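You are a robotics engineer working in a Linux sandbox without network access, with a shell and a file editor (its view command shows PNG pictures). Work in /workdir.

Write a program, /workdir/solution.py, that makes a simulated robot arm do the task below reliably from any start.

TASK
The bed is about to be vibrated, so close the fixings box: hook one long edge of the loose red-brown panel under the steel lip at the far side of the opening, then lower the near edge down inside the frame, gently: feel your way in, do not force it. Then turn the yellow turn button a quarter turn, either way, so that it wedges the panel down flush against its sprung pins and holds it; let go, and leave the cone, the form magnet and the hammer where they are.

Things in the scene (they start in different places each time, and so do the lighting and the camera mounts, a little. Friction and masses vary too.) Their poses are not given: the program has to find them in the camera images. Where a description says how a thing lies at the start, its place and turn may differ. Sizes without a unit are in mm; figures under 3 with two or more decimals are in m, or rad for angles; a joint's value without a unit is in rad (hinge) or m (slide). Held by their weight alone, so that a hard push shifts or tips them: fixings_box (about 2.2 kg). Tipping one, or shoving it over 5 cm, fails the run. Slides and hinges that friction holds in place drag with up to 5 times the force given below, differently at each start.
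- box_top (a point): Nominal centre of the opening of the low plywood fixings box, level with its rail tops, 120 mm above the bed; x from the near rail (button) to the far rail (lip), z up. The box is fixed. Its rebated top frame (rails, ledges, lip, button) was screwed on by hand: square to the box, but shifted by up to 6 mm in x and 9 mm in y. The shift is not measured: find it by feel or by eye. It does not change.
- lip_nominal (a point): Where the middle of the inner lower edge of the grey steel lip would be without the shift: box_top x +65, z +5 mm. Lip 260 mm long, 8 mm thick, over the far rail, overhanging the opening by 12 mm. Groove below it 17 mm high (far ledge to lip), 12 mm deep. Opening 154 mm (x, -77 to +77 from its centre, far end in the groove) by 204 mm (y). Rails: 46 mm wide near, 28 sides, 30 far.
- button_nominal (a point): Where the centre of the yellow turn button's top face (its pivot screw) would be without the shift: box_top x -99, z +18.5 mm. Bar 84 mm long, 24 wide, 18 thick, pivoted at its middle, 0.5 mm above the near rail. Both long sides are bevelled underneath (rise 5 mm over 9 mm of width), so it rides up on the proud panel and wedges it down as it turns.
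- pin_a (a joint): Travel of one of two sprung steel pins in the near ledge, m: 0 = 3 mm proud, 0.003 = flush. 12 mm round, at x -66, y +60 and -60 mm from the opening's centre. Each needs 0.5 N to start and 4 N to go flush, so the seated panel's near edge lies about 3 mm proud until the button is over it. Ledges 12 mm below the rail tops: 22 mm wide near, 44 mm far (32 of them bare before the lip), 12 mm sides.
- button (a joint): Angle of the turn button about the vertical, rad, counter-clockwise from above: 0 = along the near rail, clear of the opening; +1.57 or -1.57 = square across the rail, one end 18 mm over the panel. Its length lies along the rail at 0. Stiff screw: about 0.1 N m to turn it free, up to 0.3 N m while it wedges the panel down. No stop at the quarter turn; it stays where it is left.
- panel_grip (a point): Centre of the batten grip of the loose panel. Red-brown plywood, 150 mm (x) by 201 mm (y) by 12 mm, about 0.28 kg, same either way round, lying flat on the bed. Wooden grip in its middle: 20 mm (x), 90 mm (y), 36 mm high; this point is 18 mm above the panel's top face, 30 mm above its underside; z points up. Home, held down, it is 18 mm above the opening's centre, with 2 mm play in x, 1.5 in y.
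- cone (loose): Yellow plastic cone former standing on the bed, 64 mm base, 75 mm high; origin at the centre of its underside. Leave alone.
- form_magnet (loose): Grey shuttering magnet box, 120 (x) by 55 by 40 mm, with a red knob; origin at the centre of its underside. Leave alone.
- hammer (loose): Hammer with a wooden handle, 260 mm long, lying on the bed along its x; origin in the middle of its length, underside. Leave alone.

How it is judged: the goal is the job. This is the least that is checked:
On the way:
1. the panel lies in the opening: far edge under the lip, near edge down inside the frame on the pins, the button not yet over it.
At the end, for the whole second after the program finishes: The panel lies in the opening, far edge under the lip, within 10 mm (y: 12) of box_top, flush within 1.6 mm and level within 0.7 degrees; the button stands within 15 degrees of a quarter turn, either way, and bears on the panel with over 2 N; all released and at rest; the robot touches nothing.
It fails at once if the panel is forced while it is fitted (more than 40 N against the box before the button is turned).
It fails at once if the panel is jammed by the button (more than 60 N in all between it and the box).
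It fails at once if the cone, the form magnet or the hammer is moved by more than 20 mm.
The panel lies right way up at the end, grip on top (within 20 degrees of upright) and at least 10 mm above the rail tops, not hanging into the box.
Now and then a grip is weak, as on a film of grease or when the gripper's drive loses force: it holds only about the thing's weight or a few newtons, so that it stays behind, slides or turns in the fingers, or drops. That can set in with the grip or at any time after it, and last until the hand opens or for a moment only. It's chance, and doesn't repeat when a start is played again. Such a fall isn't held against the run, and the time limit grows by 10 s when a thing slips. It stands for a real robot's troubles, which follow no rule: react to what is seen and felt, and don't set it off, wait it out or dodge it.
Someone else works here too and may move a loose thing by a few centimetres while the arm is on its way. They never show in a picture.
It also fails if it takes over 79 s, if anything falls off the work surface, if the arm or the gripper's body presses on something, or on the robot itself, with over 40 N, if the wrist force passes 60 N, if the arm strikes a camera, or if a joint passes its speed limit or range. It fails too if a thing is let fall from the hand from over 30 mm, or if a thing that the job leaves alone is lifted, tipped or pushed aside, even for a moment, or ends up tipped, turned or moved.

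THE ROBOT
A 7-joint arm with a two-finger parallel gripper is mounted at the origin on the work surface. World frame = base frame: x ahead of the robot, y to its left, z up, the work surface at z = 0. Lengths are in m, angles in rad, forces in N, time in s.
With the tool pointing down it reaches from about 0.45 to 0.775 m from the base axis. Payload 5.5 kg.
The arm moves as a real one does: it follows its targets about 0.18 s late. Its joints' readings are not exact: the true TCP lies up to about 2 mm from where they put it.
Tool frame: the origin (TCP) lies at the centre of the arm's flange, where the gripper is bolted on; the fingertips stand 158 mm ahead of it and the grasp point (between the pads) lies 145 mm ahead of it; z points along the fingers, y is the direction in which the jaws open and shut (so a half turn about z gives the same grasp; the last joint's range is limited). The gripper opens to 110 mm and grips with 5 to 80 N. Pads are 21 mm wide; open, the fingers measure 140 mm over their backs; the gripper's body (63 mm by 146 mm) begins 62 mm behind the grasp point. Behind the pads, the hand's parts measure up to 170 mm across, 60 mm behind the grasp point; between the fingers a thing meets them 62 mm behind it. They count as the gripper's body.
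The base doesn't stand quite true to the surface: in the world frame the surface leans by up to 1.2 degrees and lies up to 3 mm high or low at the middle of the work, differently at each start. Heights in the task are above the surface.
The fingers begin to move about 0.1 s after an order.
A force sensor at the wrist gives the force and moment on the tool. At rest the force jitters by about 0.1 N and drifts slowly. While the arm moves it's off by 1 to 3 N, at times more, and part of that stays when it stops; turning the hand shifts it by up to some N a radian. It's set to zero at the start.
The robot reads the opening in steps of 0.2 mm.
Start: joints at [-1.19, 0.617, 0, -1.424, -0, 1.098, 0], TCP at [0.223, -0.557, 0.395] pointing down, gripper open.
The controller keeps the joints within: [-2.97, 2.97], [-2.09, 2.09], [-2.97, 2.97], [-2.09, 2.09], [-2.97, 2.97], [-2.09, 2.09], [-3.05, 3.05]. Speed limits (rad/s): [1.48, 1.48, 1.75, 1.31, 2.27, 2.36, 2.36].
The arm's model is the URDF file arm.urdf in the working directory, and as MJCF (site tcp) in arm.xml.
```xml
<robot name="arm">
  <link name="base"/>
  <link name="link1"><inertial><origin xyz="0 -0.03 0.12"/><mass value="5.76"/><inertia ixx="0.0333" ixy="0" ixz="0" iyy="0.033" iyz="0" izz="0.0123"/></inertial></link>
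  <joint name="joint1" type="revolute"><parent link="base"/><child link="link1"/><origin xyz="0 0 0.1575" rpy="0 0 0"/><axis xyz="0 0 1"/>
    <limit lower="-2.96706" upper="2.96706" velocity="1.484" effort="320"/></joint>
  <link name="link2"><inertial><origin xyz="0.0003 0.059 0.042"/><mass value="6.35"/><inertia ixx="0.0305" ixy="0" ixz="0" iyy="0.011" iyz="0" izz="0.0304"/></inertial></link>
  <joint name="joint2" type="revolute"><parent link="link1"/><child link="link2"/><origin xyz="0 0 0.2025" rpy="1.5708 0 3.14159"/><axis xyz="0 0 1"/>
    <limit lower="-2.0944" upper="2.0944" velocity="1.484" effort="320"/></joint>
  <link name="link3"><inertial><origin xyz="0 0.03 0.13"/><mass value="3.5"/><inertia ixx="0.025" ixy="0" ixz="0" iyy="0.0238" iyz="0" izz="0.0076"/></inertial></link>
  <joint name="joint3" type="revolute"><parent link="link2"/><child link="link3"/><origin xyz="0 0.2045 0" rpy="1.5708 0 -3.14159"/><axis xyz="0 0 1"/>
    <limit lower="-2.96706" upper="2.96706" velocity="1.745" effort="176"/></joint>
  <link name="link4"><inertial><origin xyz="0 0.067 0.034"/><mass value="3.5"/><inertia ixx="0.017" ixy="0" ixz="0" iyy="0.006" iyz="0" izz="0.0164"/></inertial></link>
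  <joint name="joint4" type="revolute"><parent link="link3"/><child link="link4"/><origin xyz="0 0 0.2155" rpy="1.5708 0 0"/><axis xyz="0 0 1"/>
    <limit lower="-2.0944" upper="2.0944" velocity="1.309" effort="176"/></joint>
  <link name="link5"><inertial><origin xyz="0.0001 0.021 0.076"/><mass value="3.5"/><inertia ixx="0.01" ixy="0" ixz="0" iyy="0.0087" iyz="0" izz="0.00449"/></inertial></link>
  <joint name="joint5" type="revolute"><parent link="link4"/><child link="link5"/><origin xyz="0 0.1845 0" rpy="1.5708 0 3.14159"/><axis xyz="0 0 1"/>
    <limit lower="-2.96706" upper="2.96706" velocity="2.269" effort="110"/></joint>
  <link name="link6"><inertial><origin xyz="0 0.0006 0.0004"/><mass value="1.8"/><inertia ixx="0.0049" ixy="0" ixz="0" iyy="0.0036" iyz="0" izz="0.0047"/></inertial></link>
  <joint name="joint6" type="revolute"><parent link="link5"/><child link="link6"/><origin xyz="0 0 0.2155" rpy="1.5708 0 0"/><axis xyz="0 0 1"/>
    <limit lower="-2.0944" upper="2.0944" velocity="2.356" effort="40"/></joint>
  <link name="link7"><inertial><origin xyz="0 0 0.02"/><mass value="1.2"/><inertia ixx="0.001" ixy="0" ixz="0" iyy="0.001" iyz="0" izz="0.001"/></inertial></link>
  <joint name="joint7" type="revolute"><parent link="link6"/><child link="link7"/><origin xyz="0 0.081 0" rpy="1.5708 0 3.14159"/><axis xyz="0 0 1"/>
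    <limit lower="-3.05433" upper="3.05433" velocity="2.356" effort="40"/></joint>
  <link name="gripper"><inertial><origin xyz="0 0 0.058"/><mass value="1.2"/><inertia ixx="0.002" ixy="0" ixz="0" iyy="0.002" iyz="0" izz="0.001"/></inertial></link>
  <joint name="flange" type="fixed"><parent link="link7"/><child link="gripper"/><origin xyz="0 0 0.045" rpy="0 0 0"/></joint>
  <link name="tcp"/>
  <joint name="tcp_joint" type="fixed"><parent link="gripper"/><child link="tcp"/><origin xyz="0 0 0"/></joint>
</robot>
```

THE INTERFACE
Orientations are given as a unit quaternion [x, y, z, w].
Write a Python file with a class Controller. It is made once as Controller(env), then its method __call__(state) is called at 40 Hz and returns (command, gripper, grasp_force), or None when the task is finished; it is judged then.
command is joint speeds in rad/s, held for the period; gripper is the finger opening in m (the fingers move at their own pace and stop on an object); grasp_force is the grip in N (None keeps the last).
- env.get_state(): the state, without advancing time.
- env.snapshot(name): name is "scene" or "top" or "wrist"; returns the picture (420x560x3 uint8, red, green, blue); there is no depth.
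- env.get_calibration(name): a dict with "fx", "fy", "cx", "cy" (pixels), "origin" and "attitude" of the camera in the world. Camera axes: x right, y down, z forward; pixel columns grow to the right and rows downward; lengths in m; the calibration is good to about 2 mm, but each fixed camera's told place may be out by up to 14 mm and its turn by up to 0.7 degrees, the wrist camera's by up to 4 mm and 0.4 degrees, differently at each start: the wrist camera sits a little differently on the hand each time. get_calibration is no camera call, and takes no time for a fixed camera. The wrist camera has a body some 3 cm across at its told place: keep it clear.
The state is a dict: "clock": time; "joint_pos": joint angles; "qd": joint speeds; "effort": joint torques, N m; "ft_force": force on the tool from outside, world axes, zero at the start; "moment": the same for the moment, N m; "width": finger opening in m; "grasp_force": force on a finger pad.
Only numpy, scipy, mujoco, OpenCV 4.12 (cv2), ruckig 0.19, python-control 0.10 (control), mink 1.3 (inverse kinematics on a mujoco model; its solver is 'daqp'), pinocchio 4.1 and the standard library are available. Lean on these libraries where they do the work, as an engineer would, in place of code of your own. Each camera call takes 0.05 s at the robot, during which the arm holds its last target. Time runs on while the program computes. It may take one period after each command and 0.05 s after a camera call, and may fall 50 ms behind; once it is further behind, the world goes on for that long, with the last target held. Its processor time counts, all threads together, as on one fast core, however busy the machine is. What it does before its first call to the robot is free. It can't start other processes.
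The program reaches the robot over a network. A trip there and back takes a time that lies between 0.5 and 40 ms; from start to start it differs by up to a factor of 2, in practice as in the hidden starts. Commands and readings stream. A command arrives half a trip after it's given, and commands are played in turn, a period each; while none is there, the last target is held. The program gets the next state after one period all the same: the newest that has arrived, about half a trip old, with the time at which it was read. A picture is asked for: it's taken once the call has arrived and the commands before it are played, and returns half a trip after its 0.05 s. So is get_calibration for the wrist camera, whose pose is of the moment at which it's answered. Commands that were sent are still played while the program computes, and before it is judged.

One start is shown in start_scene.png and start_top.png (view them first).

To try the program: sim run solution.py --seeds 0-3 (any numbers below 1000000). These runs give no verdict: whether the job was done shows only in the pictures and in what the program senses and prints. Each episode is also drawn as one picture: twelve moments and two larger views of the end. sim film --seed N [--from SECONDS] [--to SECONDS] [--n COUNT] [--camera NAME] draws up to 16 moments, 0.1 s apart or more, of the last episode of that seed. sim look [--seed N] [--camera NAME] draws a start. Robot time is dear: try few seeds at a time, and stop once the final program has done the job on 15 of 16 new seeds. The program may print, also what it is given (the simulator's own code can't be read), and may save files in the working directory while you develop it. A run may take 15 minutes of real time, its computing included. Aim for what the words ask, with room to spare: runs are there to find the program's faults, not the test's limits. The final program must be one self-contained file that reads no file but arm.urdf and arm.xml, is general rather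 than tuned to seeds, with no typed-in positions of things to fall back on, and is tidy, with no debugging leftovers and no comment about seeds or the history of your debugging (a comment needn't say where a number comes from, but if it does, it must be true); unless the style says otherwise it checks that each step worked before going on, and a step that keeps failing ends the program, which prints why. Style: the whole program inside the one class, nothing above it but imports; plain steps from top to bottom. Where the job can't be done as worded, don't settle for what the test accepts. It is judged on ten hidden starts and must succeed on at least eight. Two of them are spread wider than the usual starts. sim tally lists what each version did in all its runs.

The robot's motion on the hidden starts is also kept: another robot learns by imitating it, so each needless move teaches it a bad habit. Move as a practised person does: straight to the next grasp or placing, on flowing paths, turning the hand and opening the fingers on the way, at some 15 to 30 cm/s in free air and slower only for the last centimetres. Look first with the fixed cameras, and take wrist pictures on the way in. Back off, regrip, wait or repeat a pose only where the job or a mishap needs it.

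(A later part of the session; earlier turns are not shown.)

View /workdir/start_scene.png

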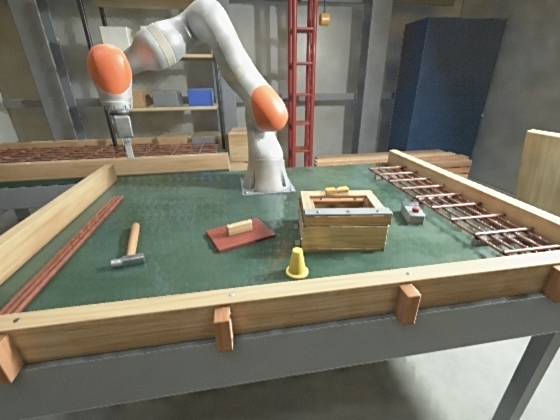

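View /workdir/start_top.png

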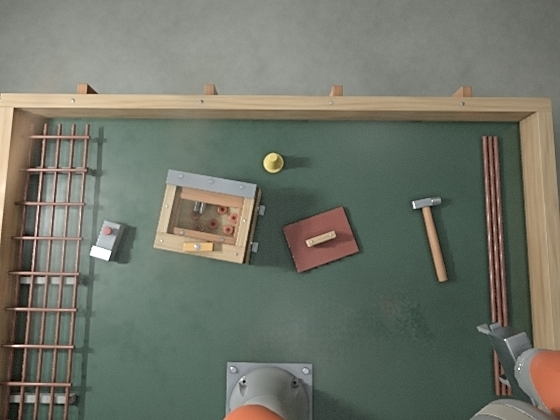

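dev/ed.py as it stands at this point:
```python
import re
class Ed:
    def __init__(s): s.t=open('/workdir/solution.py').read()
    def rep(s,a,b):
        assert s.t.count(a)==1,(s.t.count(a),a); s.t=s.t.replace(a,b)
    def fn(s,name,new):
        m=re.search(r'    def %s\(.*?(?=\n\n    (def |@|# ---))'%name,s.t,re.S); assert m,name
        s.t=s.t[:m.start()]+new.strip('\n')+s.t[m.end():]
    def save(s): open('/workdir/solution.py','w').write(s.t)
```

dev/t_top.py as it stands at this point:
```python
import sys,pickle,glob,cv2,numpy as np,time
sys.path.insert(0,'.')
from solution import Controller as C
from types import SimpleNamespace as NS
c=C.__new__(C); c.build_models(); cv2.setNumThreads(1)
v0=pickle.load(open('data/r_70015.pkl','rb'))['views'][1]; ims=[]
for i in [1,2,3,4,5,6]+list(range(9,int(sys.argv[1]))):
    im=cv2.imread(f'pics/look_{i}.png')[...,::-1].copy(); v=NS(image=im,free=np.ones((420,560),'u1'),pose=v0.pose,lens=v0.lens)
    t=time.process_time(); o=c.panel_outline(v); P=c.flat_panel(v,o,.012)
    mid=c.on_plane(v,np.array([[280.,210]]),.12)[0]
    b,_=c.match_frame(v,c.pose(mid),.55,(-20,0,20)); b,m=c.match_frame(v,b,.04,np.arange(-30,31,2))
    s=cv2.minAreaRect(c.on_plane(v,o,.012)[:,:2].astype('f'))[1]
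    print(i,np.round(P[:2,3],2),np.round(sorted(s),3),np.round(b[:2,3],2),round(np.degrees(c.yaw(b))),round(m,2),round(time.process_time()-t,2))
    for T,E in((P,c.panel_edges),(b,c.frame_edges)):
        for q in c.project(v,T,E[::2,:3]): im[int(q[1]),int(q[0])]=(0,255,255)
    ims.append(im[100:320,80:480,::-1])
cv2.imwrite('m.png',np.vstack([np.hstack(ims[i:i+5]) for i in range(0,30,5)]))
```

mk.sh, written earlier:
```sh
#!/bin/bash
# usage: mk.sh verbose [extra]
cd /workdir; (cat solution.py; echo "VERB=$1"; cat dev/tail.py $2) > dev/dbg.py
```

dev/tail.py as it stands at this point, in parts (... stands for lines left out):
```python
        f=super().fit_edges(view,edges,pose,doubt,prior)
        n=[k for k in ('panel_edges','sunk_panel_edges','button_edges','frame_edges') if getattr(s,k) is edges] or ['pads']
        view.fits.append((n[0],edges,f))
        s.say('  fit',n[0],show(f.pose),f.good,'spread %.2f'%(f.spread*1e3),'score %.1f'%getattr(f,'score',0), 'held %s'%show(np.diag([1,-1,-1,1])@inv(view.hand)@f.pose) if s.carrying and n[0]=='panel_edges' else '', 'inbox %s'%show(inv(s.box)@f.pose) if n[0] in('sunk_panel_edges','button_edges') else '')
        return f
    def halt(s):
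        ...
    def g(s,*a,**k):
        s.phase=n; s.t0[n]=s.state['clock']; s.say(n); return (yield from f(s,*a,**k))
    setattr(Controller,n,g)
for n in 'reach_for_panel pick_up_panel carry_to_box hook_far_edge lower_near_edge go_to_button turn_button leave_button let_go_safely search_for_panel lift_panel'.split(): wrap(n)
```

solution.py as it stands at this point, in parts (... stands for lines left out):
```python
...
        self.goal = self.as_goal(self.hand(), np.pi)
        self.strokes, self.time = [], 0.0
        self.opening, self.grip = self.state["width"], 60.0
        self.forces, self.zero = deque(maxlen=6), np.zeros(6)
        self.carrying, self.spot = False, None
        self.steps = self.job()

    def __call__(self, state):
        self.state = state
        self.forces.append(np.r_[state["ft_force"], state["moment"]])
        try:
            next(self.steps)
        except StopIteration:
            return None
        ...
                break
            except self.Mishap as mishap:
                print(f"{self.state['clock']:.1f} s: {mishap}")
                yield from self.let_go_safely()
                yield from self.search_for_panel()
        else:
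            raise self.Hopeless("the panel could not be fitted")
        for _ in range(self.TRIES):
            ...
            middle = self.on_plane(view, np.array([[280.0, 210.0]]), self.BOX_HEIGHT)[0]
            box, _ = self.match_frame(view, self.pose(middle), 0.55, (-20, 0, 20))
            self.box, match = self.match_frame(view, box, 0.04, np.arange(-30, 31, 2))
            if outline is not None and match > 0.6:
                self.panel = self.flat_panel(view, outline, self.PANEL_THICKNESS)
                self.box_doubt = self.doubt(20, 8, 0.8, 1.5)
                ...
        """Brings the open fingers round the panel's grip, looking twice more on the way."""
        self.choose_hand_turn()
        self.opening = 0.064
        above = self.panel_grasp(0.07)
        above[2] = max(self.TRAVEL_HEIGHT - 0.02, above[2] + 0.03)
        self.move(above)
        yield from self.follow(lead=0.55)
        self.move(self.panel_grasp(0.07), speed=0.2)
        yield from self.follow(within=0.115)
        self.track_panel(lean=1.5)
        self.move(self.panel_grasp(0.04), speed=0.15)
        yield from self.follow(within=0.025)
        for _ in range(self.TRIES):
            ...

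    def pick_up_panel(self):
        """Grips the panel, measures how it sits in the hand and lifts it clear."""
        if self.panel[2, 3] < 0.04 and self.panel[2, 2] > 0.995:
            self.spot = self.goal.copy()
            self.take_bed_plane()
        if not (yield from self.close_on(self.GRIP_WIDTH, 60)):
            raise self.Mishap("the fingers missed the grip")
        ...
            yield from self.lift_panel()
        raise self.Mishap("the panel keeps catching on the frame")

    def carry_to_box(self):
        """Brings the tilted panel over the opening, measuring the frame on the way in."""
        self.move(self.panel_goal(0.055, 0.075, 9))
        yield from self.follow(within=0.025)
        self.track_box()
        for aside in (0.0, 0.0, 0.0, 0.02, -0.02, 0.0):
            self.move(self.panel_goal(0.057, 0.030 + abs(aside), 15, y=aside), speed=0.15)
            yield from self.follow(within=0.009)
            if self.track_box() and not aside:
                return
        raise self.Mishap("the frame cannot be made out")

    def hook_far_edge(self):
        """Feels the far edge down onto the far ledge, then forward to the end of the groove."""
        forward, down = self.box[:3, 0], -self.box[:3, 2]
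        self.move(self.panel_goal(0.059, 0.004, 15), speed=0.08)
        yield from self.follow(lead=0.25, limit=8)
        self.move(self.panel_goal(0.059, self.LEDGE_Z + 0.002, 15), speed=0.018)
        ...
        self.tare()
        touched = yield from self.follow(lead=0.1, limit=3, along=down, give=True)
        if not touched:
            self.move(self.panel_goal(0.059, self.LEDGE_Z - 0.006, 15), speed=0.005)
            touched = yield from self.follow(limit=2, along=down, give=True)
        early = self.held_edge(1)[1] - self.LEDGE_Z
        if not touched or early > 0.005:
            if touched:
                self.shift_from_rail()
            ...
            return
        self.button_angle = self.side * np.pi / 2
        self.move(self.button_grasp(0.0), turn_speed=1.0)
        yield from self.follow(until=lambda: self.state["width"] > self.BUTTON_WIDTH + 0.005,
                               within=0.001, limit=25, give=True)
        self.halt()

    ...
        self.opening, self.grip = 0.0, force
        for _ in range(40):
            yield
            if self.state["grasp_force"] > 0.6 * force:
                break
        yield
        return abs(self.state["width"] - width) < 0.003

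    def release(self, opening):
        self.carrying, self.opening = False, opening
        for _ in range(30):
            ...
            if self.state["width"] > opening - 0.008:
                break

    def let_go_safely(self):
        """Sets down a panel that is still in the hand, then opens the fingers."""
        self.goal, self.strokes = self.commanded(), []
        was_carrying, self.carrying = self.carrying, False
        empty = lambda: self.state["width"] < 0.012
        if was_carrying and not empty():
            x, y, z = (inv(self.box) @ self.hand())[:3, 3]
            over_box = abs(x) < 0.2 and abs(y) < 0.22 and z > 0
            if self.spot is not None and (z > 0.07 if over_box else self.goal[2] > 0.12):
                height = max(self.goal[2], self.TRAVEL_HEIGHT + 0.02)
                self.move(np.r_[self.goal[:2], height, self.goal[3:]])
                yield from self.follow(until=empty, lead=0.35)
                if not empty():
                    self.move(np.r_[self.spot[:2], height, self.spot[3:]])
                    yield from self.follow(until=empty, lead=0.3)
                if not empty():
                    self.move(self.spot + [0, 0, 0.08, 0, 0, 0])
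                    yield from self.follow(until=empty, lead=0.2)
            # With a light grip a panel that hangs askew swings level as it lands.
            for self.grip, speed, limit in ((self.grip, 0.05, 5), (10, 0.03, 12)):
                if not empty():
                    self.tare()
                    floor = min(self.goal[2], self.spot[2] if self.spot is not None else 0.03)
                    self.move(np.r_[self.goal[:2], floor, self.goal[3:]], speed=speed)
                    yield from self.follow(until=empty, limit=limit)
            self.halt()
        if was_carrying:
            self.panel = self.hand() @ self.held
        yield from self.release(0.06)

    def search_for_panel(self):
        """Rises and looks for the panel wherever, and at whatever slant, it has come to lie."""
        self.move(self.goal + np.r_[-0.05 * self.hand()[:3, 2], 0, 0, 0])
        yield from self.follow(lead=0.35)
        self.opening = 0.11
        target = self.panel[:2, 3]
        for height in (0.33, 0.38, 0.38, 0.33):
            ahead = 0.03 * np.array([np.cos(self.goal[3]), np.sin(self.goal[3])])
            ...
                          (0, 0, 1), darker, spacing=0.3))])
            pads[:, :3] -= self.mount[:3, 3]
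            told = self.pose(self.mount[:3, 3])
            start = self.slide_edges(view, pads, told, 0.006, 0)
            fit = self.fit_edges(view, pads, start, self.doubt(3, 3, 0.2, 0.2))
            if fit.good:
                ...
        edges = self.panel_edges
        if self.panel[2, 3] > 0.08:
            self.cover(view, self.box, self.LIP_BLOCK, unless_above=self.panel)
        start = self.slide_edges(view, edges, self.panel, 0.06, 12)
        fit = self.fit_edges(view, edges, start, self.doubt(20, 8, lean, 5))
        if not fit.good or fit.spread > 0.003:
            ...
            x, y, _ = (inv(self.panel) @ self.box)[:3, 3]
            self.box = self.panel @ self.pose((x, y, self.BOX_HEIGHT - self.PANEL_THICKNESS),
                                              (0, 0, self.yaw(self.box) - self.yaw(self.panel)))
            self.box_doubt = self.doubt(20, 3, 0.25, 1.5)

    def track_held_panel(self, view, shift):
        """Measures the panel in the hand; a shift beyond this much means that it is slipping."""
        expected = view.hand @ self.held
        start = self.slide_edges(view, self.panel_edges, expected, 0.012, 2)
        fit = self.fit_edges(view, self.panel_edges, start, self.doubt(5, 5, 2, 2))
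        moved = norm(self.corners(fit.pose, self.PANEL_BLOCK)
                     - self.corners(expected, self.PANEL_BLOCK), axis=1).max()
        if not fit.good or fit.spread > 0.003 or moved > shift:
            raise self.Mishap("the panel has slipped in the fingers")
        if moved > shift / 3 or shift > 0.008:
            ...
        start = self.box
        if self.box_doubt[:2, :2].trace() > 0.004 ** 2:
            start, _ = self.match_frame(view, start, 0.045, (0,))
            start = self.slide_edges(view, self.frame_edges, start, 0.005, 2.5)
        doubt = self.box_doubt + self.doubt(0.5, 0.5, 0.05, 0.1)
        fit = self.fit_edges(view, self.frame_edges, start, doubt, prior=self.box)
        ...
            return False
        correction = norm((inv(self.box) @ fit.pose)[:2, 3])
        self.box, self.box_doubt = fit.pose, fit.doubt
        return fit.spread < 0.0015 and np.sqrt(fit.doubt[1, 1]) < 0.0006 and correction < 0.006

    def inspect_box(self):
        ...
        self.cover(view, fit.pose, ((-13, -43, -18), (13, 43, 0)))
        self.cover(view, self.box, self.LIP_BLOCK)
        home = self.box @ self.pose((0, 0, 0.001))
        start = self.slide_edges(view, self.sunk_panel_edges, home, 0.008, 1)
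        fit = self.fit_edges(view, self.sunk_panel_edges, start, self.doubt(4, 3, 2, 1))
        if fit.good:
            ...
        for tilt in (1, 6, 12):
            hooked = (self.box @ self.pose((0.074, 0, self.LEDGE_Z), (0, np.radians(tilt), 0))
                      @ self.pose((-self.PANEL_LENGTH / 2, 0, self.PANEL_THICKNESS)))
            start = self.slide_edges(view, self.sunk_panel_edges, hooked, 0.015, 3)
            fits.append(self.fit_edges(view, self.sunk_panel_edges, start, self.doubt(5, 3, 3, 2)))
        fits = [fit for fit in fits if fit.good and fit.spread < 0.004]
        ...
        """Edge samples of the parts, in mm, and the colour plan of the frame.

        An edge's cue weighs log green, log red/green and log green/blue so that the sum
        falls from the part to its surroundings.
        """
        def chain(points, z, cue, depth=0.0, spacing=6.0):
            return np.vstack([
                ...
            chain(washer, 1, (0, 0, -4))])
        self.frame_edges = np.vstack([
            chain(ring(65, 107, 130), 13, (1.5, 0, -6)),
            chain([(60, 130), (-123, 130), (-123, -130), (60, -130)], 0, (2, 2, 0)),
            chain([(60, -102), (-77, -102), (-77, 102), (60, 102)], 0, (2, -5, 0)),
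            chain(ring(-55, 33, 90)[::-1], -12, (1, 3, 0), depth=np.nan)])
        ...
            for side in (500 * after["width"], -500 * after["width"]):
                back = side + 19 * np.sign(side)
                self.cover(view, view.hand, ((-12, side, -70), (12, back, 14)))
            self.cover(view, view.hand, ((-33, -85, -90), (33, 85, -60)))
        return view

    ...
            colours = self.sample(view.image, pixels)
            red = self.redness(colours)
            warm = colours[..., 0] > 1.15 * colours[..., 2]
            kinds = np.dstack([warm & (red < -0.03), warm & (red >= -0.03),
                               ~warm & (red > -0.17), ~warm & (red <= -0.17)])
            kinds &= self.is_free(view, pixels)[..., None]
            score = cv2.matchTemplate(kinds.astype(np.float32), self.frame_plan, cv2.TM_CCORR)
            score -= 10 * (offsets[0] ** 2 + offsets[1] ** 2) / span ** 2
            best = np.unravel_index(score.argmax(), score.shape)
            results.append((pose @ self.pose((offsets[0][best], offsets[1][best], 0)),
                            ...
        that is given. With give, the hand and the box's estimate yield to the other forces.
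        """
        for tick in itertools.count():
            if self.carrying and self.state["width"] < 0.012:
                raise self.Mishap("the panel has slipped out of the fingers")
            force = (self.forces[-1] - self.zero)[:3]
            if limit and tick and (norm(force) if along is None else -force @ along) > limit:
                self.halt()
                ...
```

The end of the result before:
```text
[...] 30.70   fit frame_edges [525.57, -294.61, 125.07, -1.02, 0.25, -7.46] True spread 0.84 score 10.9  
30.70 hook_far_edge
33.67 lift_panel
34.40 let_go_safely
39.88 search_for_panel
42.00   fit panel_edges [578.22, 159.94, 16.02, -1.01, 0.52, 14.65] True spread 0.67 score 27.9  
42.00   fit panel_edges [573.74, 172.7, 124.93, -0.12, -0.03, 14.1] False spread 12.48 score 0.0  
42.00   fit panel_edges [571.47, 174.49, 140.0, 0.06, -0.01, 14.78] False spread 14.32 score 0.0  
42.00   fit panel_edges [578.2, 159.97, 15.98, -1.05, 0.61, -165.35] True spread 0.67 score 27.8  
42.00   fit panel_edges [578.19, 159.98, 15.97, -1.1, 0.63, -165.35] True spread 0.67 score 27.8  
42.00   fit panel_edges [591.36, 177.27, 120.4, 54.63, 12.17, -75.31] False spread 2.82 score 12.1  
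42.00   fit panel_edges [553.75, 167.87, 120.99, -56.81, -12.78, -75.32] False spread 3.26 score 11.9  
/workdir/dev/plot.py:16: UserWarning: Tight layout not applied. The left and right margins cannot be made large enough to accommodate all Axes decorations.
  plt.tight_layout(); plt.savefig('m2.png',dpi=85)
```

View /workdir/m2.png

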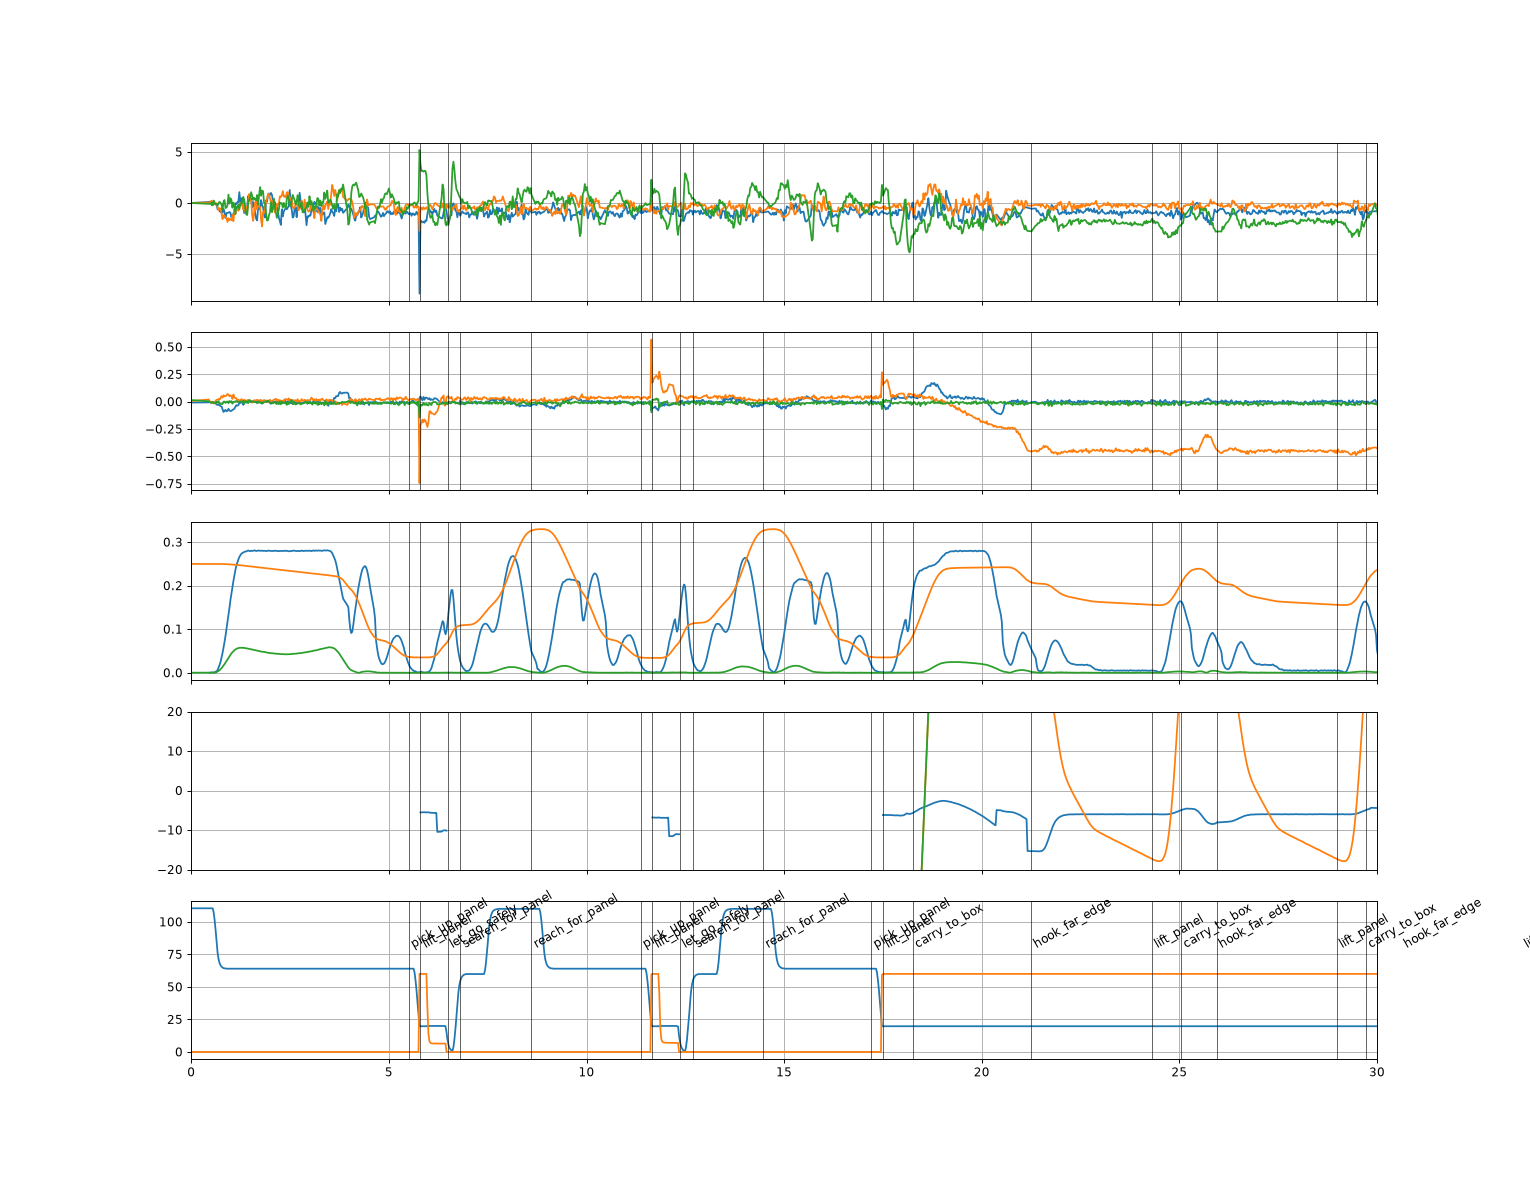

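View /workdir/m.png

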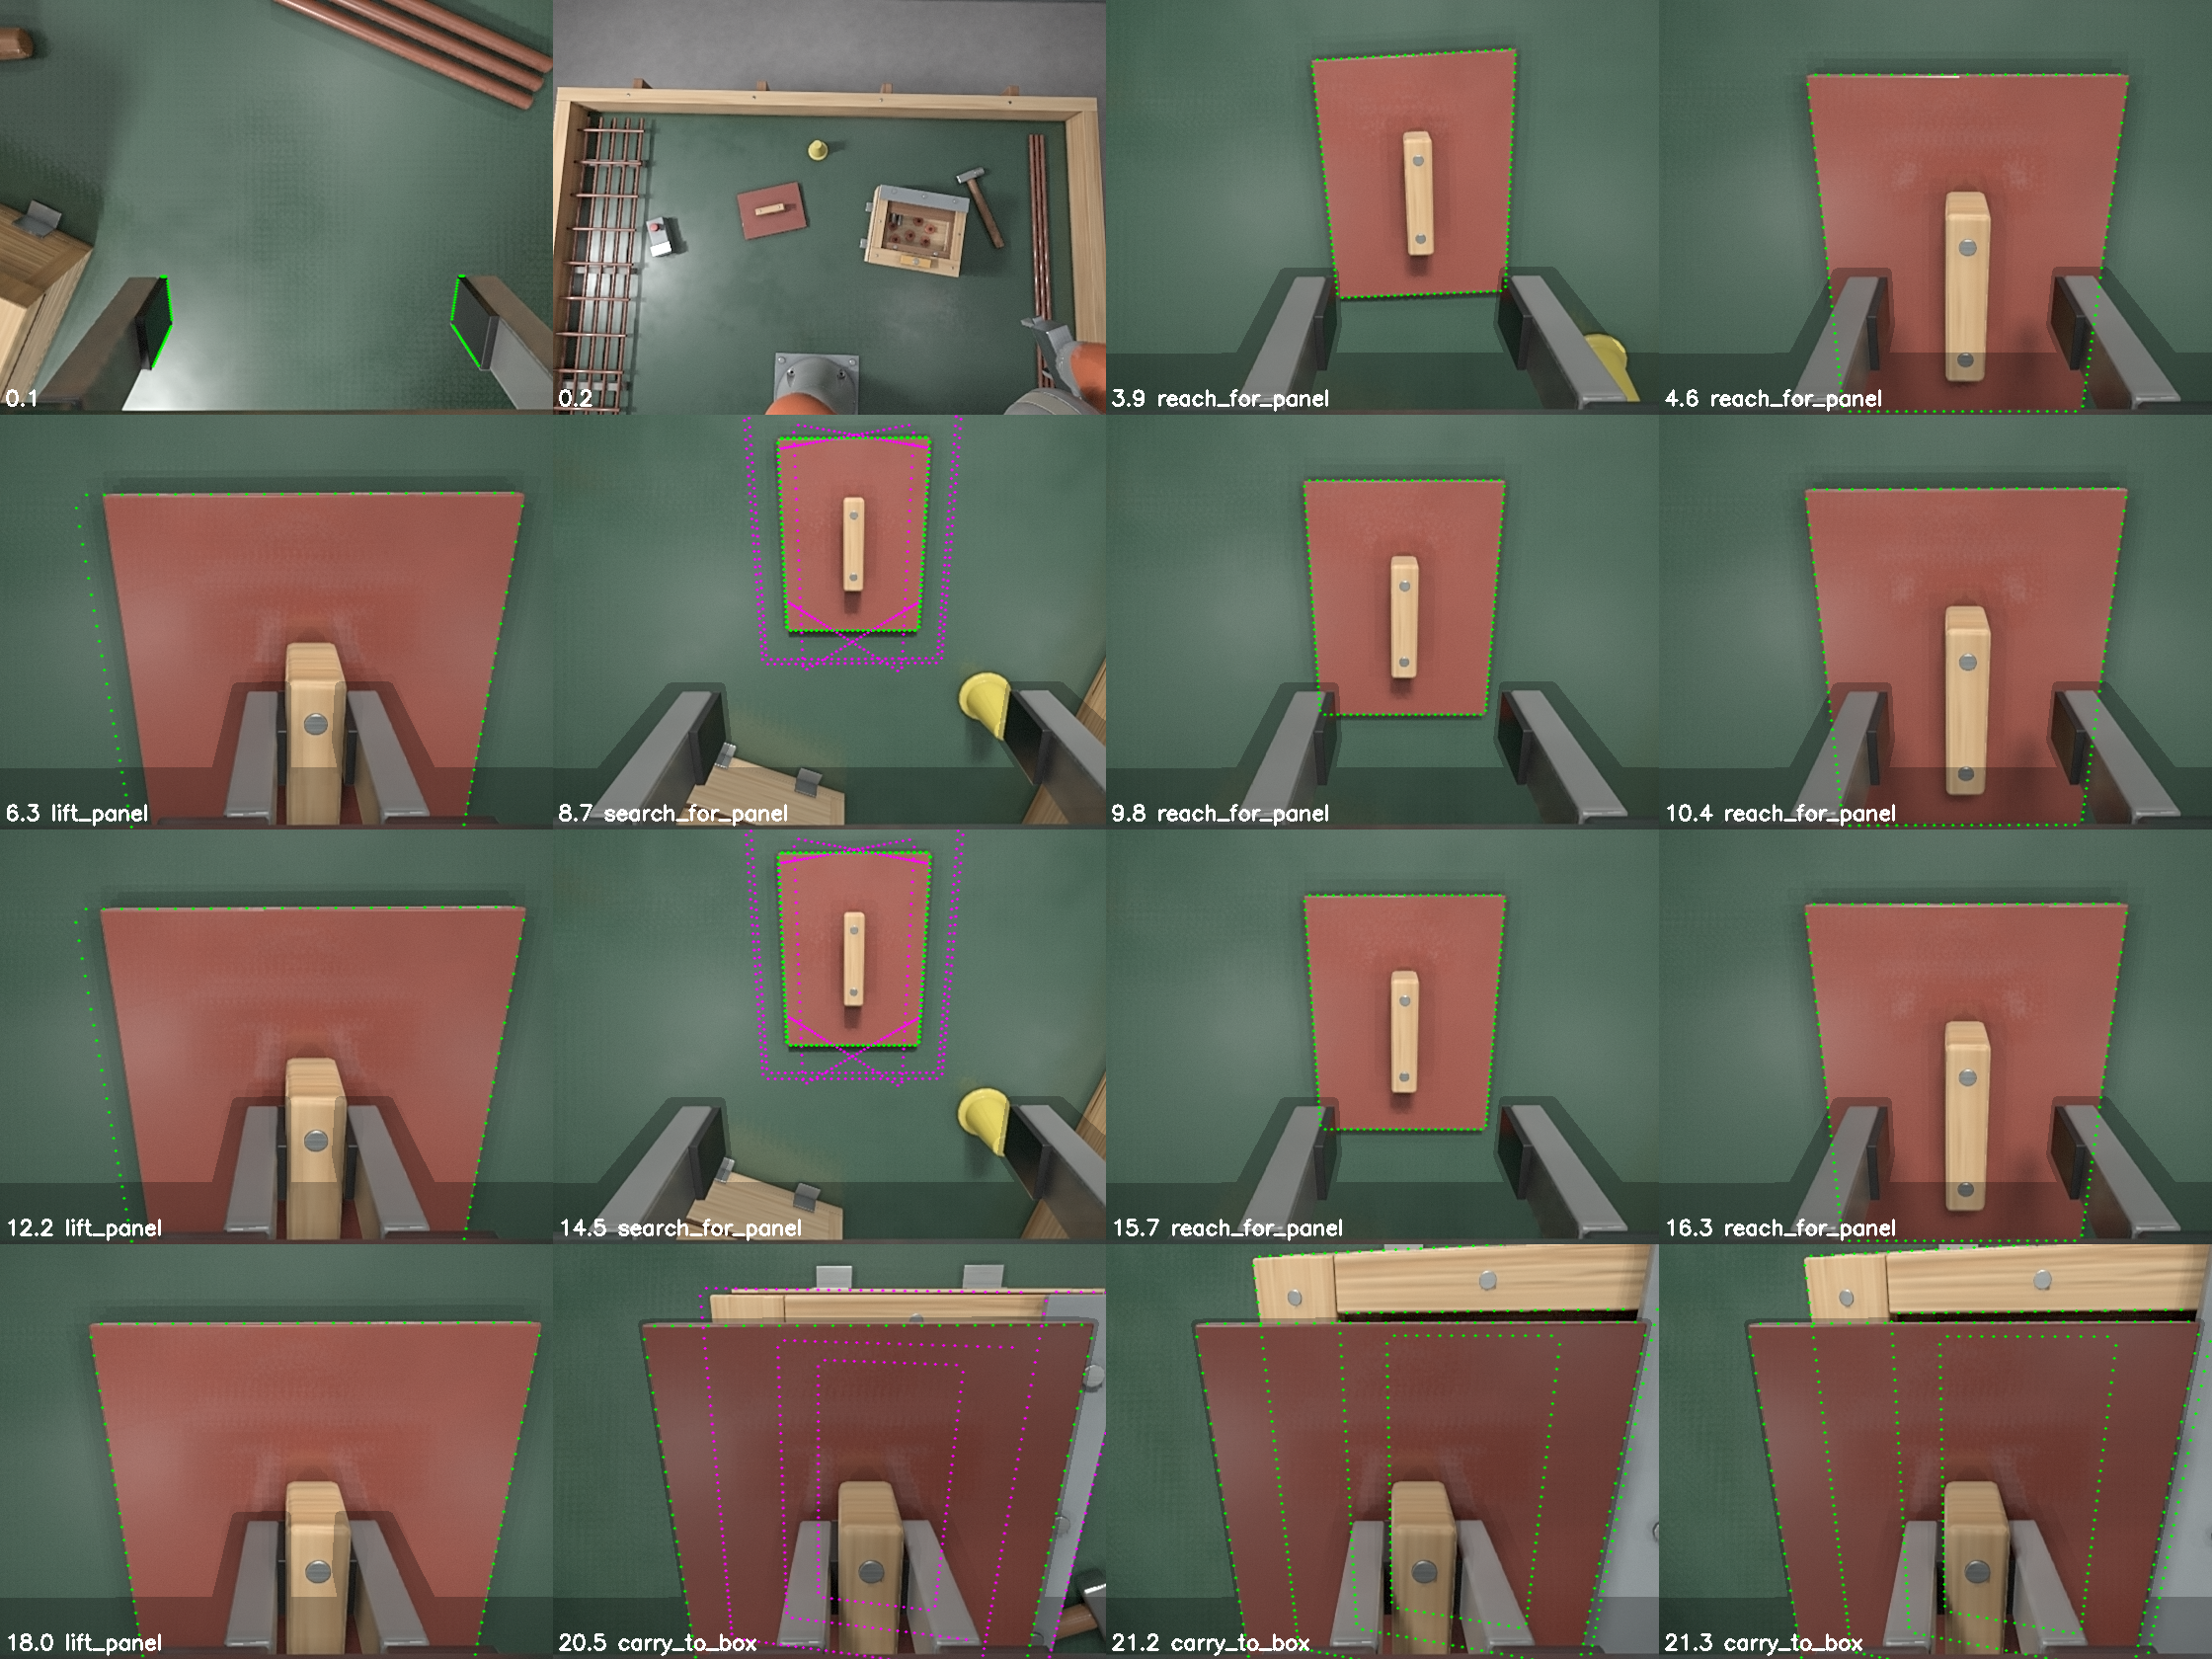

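```bash
cd /workdir; cat > dev/e3.py <<'E'
from ed import Ed
e=Ed()
e.rep("TRIES = 5","TRIES = 6")
e.rep("((-33, -85, -90), (33, 85, -60))","((-25, -85, -90), (25, 85, -62))")
e.rep("match > 0.6","match > 0.45")
e.rep('''            kinds = np.dstack([warm & (red < -0.03), warm & (red >= -0.03),
                               ~warm & (red > -0.17), ~warm & (red <= -0.17)])
            kinds &= self.is_free(view, pixels)[..., None]
            score = cv2.matchTemplate(kinds.astype(np.float32), self.frame_plan, cv2.TM_CCORR)
''','''            ledge, steel = (red / 0.3 + 0.6).clip(0, 1), (red / 0.2 + 1.35).clip(0, 1)
            kinds = np.dstack([warm * (1 - ledge), warm * ledge, ~warm * steel, ~warm * (1 - steel)])
            kinds *= self.is_free(view, pixels)[..., None]
            score = cv2.matchTemplate(kinds, self.frame_plan, cv2.TM_CCORR)
''')
e.fn('slide_edges','''
    def slide_edges(self, view, edges, pose, shift, rise, turn):
        """Searches a grid of shifts and rises (mm) and turns (degrees) for the best edge match."""
        reach = 150
        scan = self.scan_edges(view, edges[::2], pose, reach)
        if scan is None:
            return pose
        steps = min(12, int(shift / 1.5))
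        counts = (steps, steps, int(rise / 3), min(3, int(turn)))
        grid = np.reshape(np.meshgrid(*[np.arange(-n, n + 1) / max(n, 1) for n in counts]), (4, -1)).T
        changes = (grid * (shift / 1000, shift / 1000, rise / 1000, np.radians(turn))).astype(np.float32)
        slope, fall = scan[0][:, [0, 1, 2, 5]].astype(np.float32), scan[1].astype(np.float32)
        blur = 2 * int(0.0007 * shift / steps * np.abs(slope[:, :2]).max()) + 3
        fall = np.tanh(np.maximum(cv2.dilate(fall, np.ones((1, blur))), 0))
        index = (np.einsum("gk,nk->gn", changes, slope) + reach + 0.5).astype(int).clip(0, 2 * reach)
        best = changes[np.argmax(fall[np.arange(len(fall)), index].sum(1) - np.sum(grid ** 2, 1))]
        return pose @ self.pose(best[:3], (0, 0, best[3]))
''')
e.rep("pads, told, 0.006, 0)","pads, told, 6, 3, 0)")
e.rep("self.panel, 0.06, 12)","self.panel, 60, 0, 12)")
e.rep("expected, 0.012, 2)","expected, 9, 12, 1)")
e.rep("start, 0.005, 2.5)","start, 6, 9, 3)")
e.rep("home, 0.008, 1)","home, 8, 0, 1)")
e.rep("hooked, 0.015, 3)","hooked, 15, 0, 3)")
e.rep("self.doubt(20, 3, 0.25, 1.5)","self.doubt(20, 5, 0.3, 1.5)")
e.rep("(-123, -130), (60, -130)], 0, (2, 2, 0))","(-123, -130), (60, -130)], 0, (2, 2, 0), depth=np.nan)")
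e.rep('''        falls from the part to its surroundings.
''','''        falls from the part to its surroundings. Where its side face shows, the edge seen is
        the one depth lower; with a depth of NaN it is then left out.
''')
e.rep('''        if not fit.good or fit.spread > 0.003 or moved > shift:''','''        if not fit.good or fit.spread > 0.002 or moved > shift:''')
e.rep('''        return fit.spread < 0.0015 and np.sqrt(fit.doubt[1, 1]) < 0.0006 and correction < 0.006''',
'''        return correction < 0.006 and np.all(np.sqrt(fit.doubt.diagonal()[:3]) < (0.0012, 0.0006, 0.0018))''')
e.fn('carry_to_box','''
    def carry_to_box(self):
        """Brings the tilted panel over the opening, measuring the frame on the way in.

        It comes in a little short of its place, so that it hides neither lip nor side rail.
        """
        self.move(self.panel_goal(0.051, 0.075, 8, y=0.006 * self.side))
        yield from self.follow(within=0.025)
        self.track_box()
        for aside in (0.003, 0.003, 0.003, 0.02, -0.015, 0.003):
            self.move(self.panel_goal(0.051, 0.028 + abs(aside), 11, y=aside * self.side), speed=0.15)
            yield from self.follow(within=0.009)
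            if self.track_box():
                return
        raise self.Mishap("the frame cannot be made out")
''')
e.rep("self.LEDGE_Z - 0.006, 15)","self.LEDGE_Z - 0.009, 15)")
e.rep("early > 0.005","early > 0.006")
e.rep('''        if not touched or early > 0.006:
            if touched:
                self.shift_from_rail()
            return False
        self.box = self.box @ self.pose((0, 0, early))
''','''        if early > 0.006:
            self.shift_from_rail()
            return False
        self.box = self.box @ self.pose((0, 0, early))
        if not touched:
            return False
''')
e.rep('''            if self.carrying and self.state["width"] < 0.012:
                raise self.Mishap("the panel has slipped out of the fingers")
''','''            if self.carrying and self.grip_is_weak():
                raise self.Mishap("the grip on the panel has given way")
''')
e.rep('''    def release(self''','''    def grip_is_weak(self):
        return max(self.pad_forces) < 0.4 * self.grip or self.state["width"] < 0.012

    def release(self''')
e.rep('''        self.forces, self.zero = deque(maxlen=6), np.zeros(6)
''','''        self.forces, self.pad_forces, self.zero = deque(maxlen=6), deque(maxlen=3), np.zeros(6)
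''')
e.rep('''state["moment"]])
''','''state["moment"]])
        self.pad_forces.append(state["grasp_force"])
''')
e.rep('''            if self.state["grasp_force"] > 0.6 * force:
                break
        yield
''','''            if min(self.pad_forces) > 2:
                break
''')
e.rep('''until=lambda: self.state["width"] > self.BUTTON_WIDTH + 0.005,
                               within''','''until=slipping, within''')
e.rep('''        yield from self.follow(until=slipping''','''        slipping = lambda: self.grip_is_weak() or self.state["width"] > self.BUTTON_WIDTH + 0.005
        yield from self.follow(until=slipping''')
e.rep('''                yield from self.let_go_safely()
                yield from self.search_for_panel()
''','''                if not (yield from self.let_go_safely()):
                    yield from self.search_for_panel()
''')
e.rep('''        above = self.panel_grasp(0.07)
        above[2] = max(self.TRAVEL_HEIGHT - 0.02, above[2] + 0.03)
        self.move(above)
        yield from self.follow(lead=0.55)
        self.move(self.panel_grasp(0.07), speed=0.2)
        yield from self.follow(within=0.115)
        self.track_panel(lean=1.5)
''','''        above = self.panel_grasp(0.07)
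        if self.distance(above - self.goal) > 0.08:
            self.move(np.r_[above[:2], max(self.TRAVEL_HEIGHT - 0.02, above[2] + 0.03), above[3:]])
            yield from self.follow(lead=0.55)
            self.move(above, speed=0.2)
            yield from self.follow(within=0.115)
            self.track_panel(lean=1.5)
''')
e.fn('let_go_safely','''
    def let_go_safely(self):
        """Sets down a panel that is still in the hand and opens the fingers.

        Tells whether the panel lies on the bed just below, where it was picked up.
        """
        self.goal, self.strokes = self.commanded(), []
        was_carrying, self.carrying = self.carrying, False
        empty = lambda: self.state["width"] < 0.012
        if was_carrying and not empty():
            x, y, z = (inv(self.box) @ self.hand())[:3, 3]
            over_box = abs(x) < 0.2 and abs(y) < 0.22 and z > 0
            if z > 0.075 if over_box else norm((self.goal - self.spot)[:2]) > 0.01 and z > 0:
                height = max(self.goal[2], self.TRAVEL_HEIGHT)
                for goal in (np.r_[self.goal[:2], height, self.goal[3:]],
                             np.r_[self.spot[:2], height, self.spot[3:]]):
                    self.move(goal)
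                    yield from self.follow(until=empty, lead=0.3)
            if norm((self.goal - self.spot)[:2]) < 0.01 and self.goal[2] > self.spot[2] + 0.09:
                self.move(self.spot + [0, 0, 0.09, 0, 0, 0])
                yield from self.follow(until=empty, lead=0.3)
            # With a light grip, a panel that hangs askew swings level as it lands.
            for self.grip, speed, limit in ((self.grip, 0.04, 4), (8, 0.03, 10)):
                self.tare()
                self.move(np.r_[self.goal[:2], self.spot[2], self.goal[3:]], speed=speed)
                yield from self.follow(until=empty, limit=limit)
            self.goal, self.strokes = self.commanded(), []
        yield from self.release(0.064)
        if not was_carrying:
            return False
        self.panel = self.hand() @ self.held
        if self.distance((self.goal - self.spot) * (1, 1, 0.2, 1, 1, 1)) > 0.02:
            return False
        self.panel = self.spot_panel
        return True
''')
e.rep('''        if self.panel[2, 3] < 0.04 and self.panel[2, 2] > 0.995:
            self.spot = self.goal.copy()
''','''        if self.spot is None or self.panel[2, 3] < 0.04 and self.panel[2, 2] > 0.995:
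            self.spot, self.spot_panel = self.goal.copy(), self.panel
''')
e.save()
E
(cd dev; python e3.py); python dev/t_top.py 33 | awk '{print $(NF-1)}' | sort | head -3; sed -i "s/'spread %.2f'%(f.spread\*1e3)/'sd',np.round(np.sqrt(f.doubt.diagonal()[:3])*1e3,2).tolist() if hasattr(f,'doubt') else ''/" dev/tail.py; dev/mk.sh 1; sim run dev/dbg.py --seeds 7;  sim run dev/dbg.py --seeds 2
```

```text
0.55
0.59
0.59
seed 7: ran (22.78 s, 0.25 s of it while the program computed)
  peaks (forces smoothed over 0.04 s; joint_speed as a share of its limit): {'wrist_N': 4.11, 'joint_speed': 0.42}
  printed:
    0.08   fit pads [-83.61, 8.72, -124.82, 0.02, 0.06, -0.07] True sd [0.48, 0.6, 0.48] score 16.4  
    0.16 reach_for_panel
    3.92   fit panel_edges [577.97, 161.12, 15.7, -0.46, 0.22, -165.89] True sd [0.33, 0.28, 0.72] score 25.5  
    4.59   fit panel_edges [577.64, 161.65, 17.19, -0.45, 0.18, -165.98] True sd [0.29, 0.19, 0.55] score 13.2  
    5.49 pick_up_panel
    5.82 lift_panel
    6.33   fit panel_edges [577.42, 161.9, 27.49, -0.25, -0.29, -165.9] True sd [1.28, 0.15, 0.46] score 16.0 held [19.1, 0.09, -18.33, 0.51, 0.04, -89.92] 
    6.58 carry_to_box
    8.80   fit panel_edges [504.08, -281.38, 223.14, 7.31, -0.99, 172.86] True sd [1.3, 0.2, 0.47] score 13.6 held [19.87, 0.11, -18.39, 0.59, 0.2, -89.96] 
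    8.80   fit frame_edges [522.17, -292.03, 118.61, -0.45, 0.18, -7.78] True sd [0.56, 0.26, 1.03] score 10.9  
    9.65   fit panel_edges [500.06, -289.23, 182.05, 10.09, -0.98, 172.31] True sd [1.33, 0.22, 0.48] score 11.6 held [15.59, 0.39, -17.46, 0.22, -0.01, -89.79] 
    9.65   fit frame_edges [522.22, -291.96, 118.59, -0.45, 0.19, -7.8] False sd [0.56, 0.42, 0.84] score 2.0  
    9.72   fit panel_edges [499.38, -288.99, 178.15, 10.35, -1.21, 172.22] True sd [1.33, 0.21, 0.49] score 10.9 held [15.93, 0.06, -18.25, 0.42, 0.08, -89.89] 
    9.72   fit frame_edges [522.25, -292.0, 118.57, -0.45, 0.19, -7.8] False sd [0.57, 0.41, 0.86] score 1.9  
    9.79   fit panel_edges [499.21, -289.02, 176.59, 10.43, -1.28, 172.18] True sd [1.32, 0.2, 0.47] score 11.9 held [16.15, 0.01, -18.38, 0.49, 0.08, -89.93] 
    9.79   fit frame_edges [522.51, -292.02, 118.83, -0.4, 0.16, -7.8] True sd [0.45, 0.41, 0.82] score 3.0  
    9.79 hook_far_edge
    11.84   halt far [59.02, -12.86, 25.98] F [-0.08  1.68  2.36  0.49 -0.03  0.04]
    13.32   halt far [77.31, -11.32, 19.93] F [-2.32  1.32  0.61  0.33  0.52  0.15]
    13.32 lower_near_edge
    15.02   halt far [75.18, -11.77, -9.43] F [-0.31  2.07  2.05  0.5   0.56  0.14]
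    15.24 go_to_button
    16.67   fit button_edges [424.85, -280.71, 135.97, -0.4, 0.15, -9.45] True sd [0.19, 0.34, 0.49] score 11.2  inbox [-98.34, -2.32, 18.47, -0.0, -0.0, -1.66]
    16.67   fit sunk_panel_edges [520.5, -291.57, 119.21, -0.36, 0.24, -7.59] True sd [0.41, 0.35, 2.99] score 11.0  inbox [-2.88, 2.25, 1.02, 0.02, 0.09, 0.2]
    16.67 turn_button
    20.24 leave_button
    21.48   fit button_edges [424.42, -280.4, 135.96, -0.4, 0.16, -96.52] True sd [0.17, 0.36, 0.49] score 11.0  inbox [-99.45, 0.18, 18.38, -0.0, -0.0, -88.73]
    21.48   fit sunk_panel_edges [525.51, -293.56, 120.23, -0.08, -0.65, -7.53] True sd [0.33, 1.17, 0.53] score 11.9  inbox [2.82, 0.7, 1.91, 0.42, -0.76, 0.27]
    The box is closed.
    data/r_93043.pkl box [522.63, -293.88, 118.3, -0.4, 0.16, -7.8] panel in box [2.82, 0.7, 1.91, 0.42, -0.76, 0.27] button -88.7
seed 7 drawn, picture: /workdir/pics/film_17_7.png
1 run
seed 2: ran (21.87 s, 0.23 s of it while the program computed)
  peaks (forces smoothed over 0.04 s; joint_speed as a share of its limit): {'wrist_N': 5.52, 'joint_speed': 0.43}; upsets: ['panel was moved 19 mm at 2.8 s']
  printed:
    0.08   fit pads [-80.54, 7.09, -123.35, 0.0, -0.06, 0.09] True sd [0.48, 0.6, 0.45] score 17.8  
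    0.16 reach_for_panel
    2.77   fit panel_edges [622.34, -273.55, 6.88, 0.08, -0.33, 10.97] True sd [0.36, 0.34, 0.8] score 25.2  
    3.48   fit panel_edges [639.17, -282.55, 8.21, 0.14, -0.43, 11.03] True sd [0.22, 0.18, 0.36] score 17.9  
    4.05   fit panel_edges [639.23, -282.48, 8.38, 0.14, -0.45, 11.09] True sd [0.25, 0.16, 0.43] score 14.9  
    4.95 pick_up_panel
    5.28 lift_panel
    5.78   fit panel_edges [638.85, -282.03, 18.17, 0.23, -0.4, 11.04] True sd [1.28, 0.18, 0.52] score 13.0 held [16.73, 0.06, -17.88, 0.06, -0.06, -90.05] 
    6.03 carry_to_box
    8.65   fit panel_edges [480.27, 253.38, 218.56, 7.7, -2.04, -11.08] True sd [1.28, 0.17, 0.52] score 14.2 held [16.3, 0.05, -17.77, 0.06, -0.05, -90.03] 
    8.65   fit frame_edges [483.35, 264.75, 122.15, 0.15, -0.42, -11.56] True sd [0.41, 0.22, 0.97] score 14.4  
    9.46   fit panel_edges [463.62, 271.08, 184.68, 10.55, -2.61, -11.63] True sd [1.3, 0.21, 0.58] score 10.4 held [15.98, -0.07, -17.68, -0.03, -0.09, -90.13] 
    9.46   fit frame_edges [483.64, 264.49, 121.88, 0.21, -0.42, -11.57] True sd [0.25, 0.16, 0.58] score 19.8  
    9.46 hook_far_edge
    11.06   halt far [59.01, -10.54, 28.28] F [-0.76 -0.29  2.34  0.13 -0.    0.02]
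    12.38   halt far [76.51, -11.34, 19.9] F [-2.8   0.31  0.53  0.09  0.6   0.2 ]
    12.38 lower_near_edge
    14.16   halt far [75.16, -11.85, -10.19] F [-0.35  0.21  2.2   0.2   0.69  0.02]
    14.38 go_to_button
    15.81   fit button_edges [386.47, 285.07, 142.59, 0.21, -0.42, -5.14] False sd [0.25, 0.39, 0.49] score 6.5  inbox [-98.75, 0.84, 18.45, 0.0, 0.0, 6.43]
    15.81   fit sunk_panel_edges [481.07, 263.69, 125.15, 0.69, -0.77, -11.41] True sd [0.21, 0.36, 2.32] score 10.4  inbox [-1.69, -1.23, 1.5, 0.54, -0.25, 0.16]
    15.81 turn_button
    19.33 leave_button
    20.56   fit button_edges [386.51, 284.49, 142.56, 0.21, -0.42, 77.7] True sd [0.18, 0.34, 0.49] score 12.6  inbox [-99.16, 0.02, 18.42, -0.0, -0.0, 89.28]
    20.56   fit sunk_panel_edges [486.09, 265.0, 127.07, -0.12, -0.35, -11.35] True sd [0.34, 1.12, 0.51] score 11.3  inbox [2.55, 0.8, 3.44, -0.33, 0.0, 0.23]
    The box is closed.
    data/r_1385.pkl box [483.43, 264.76, 123.64, 0.21, -0.42, -11.57] panel in box [2.55, 0.8, 3.44, -0.33, 0.0, 0.23] button 89.3
seed 2 drawn, picture: /workdir/pics/film_18_2.png
1 run
```

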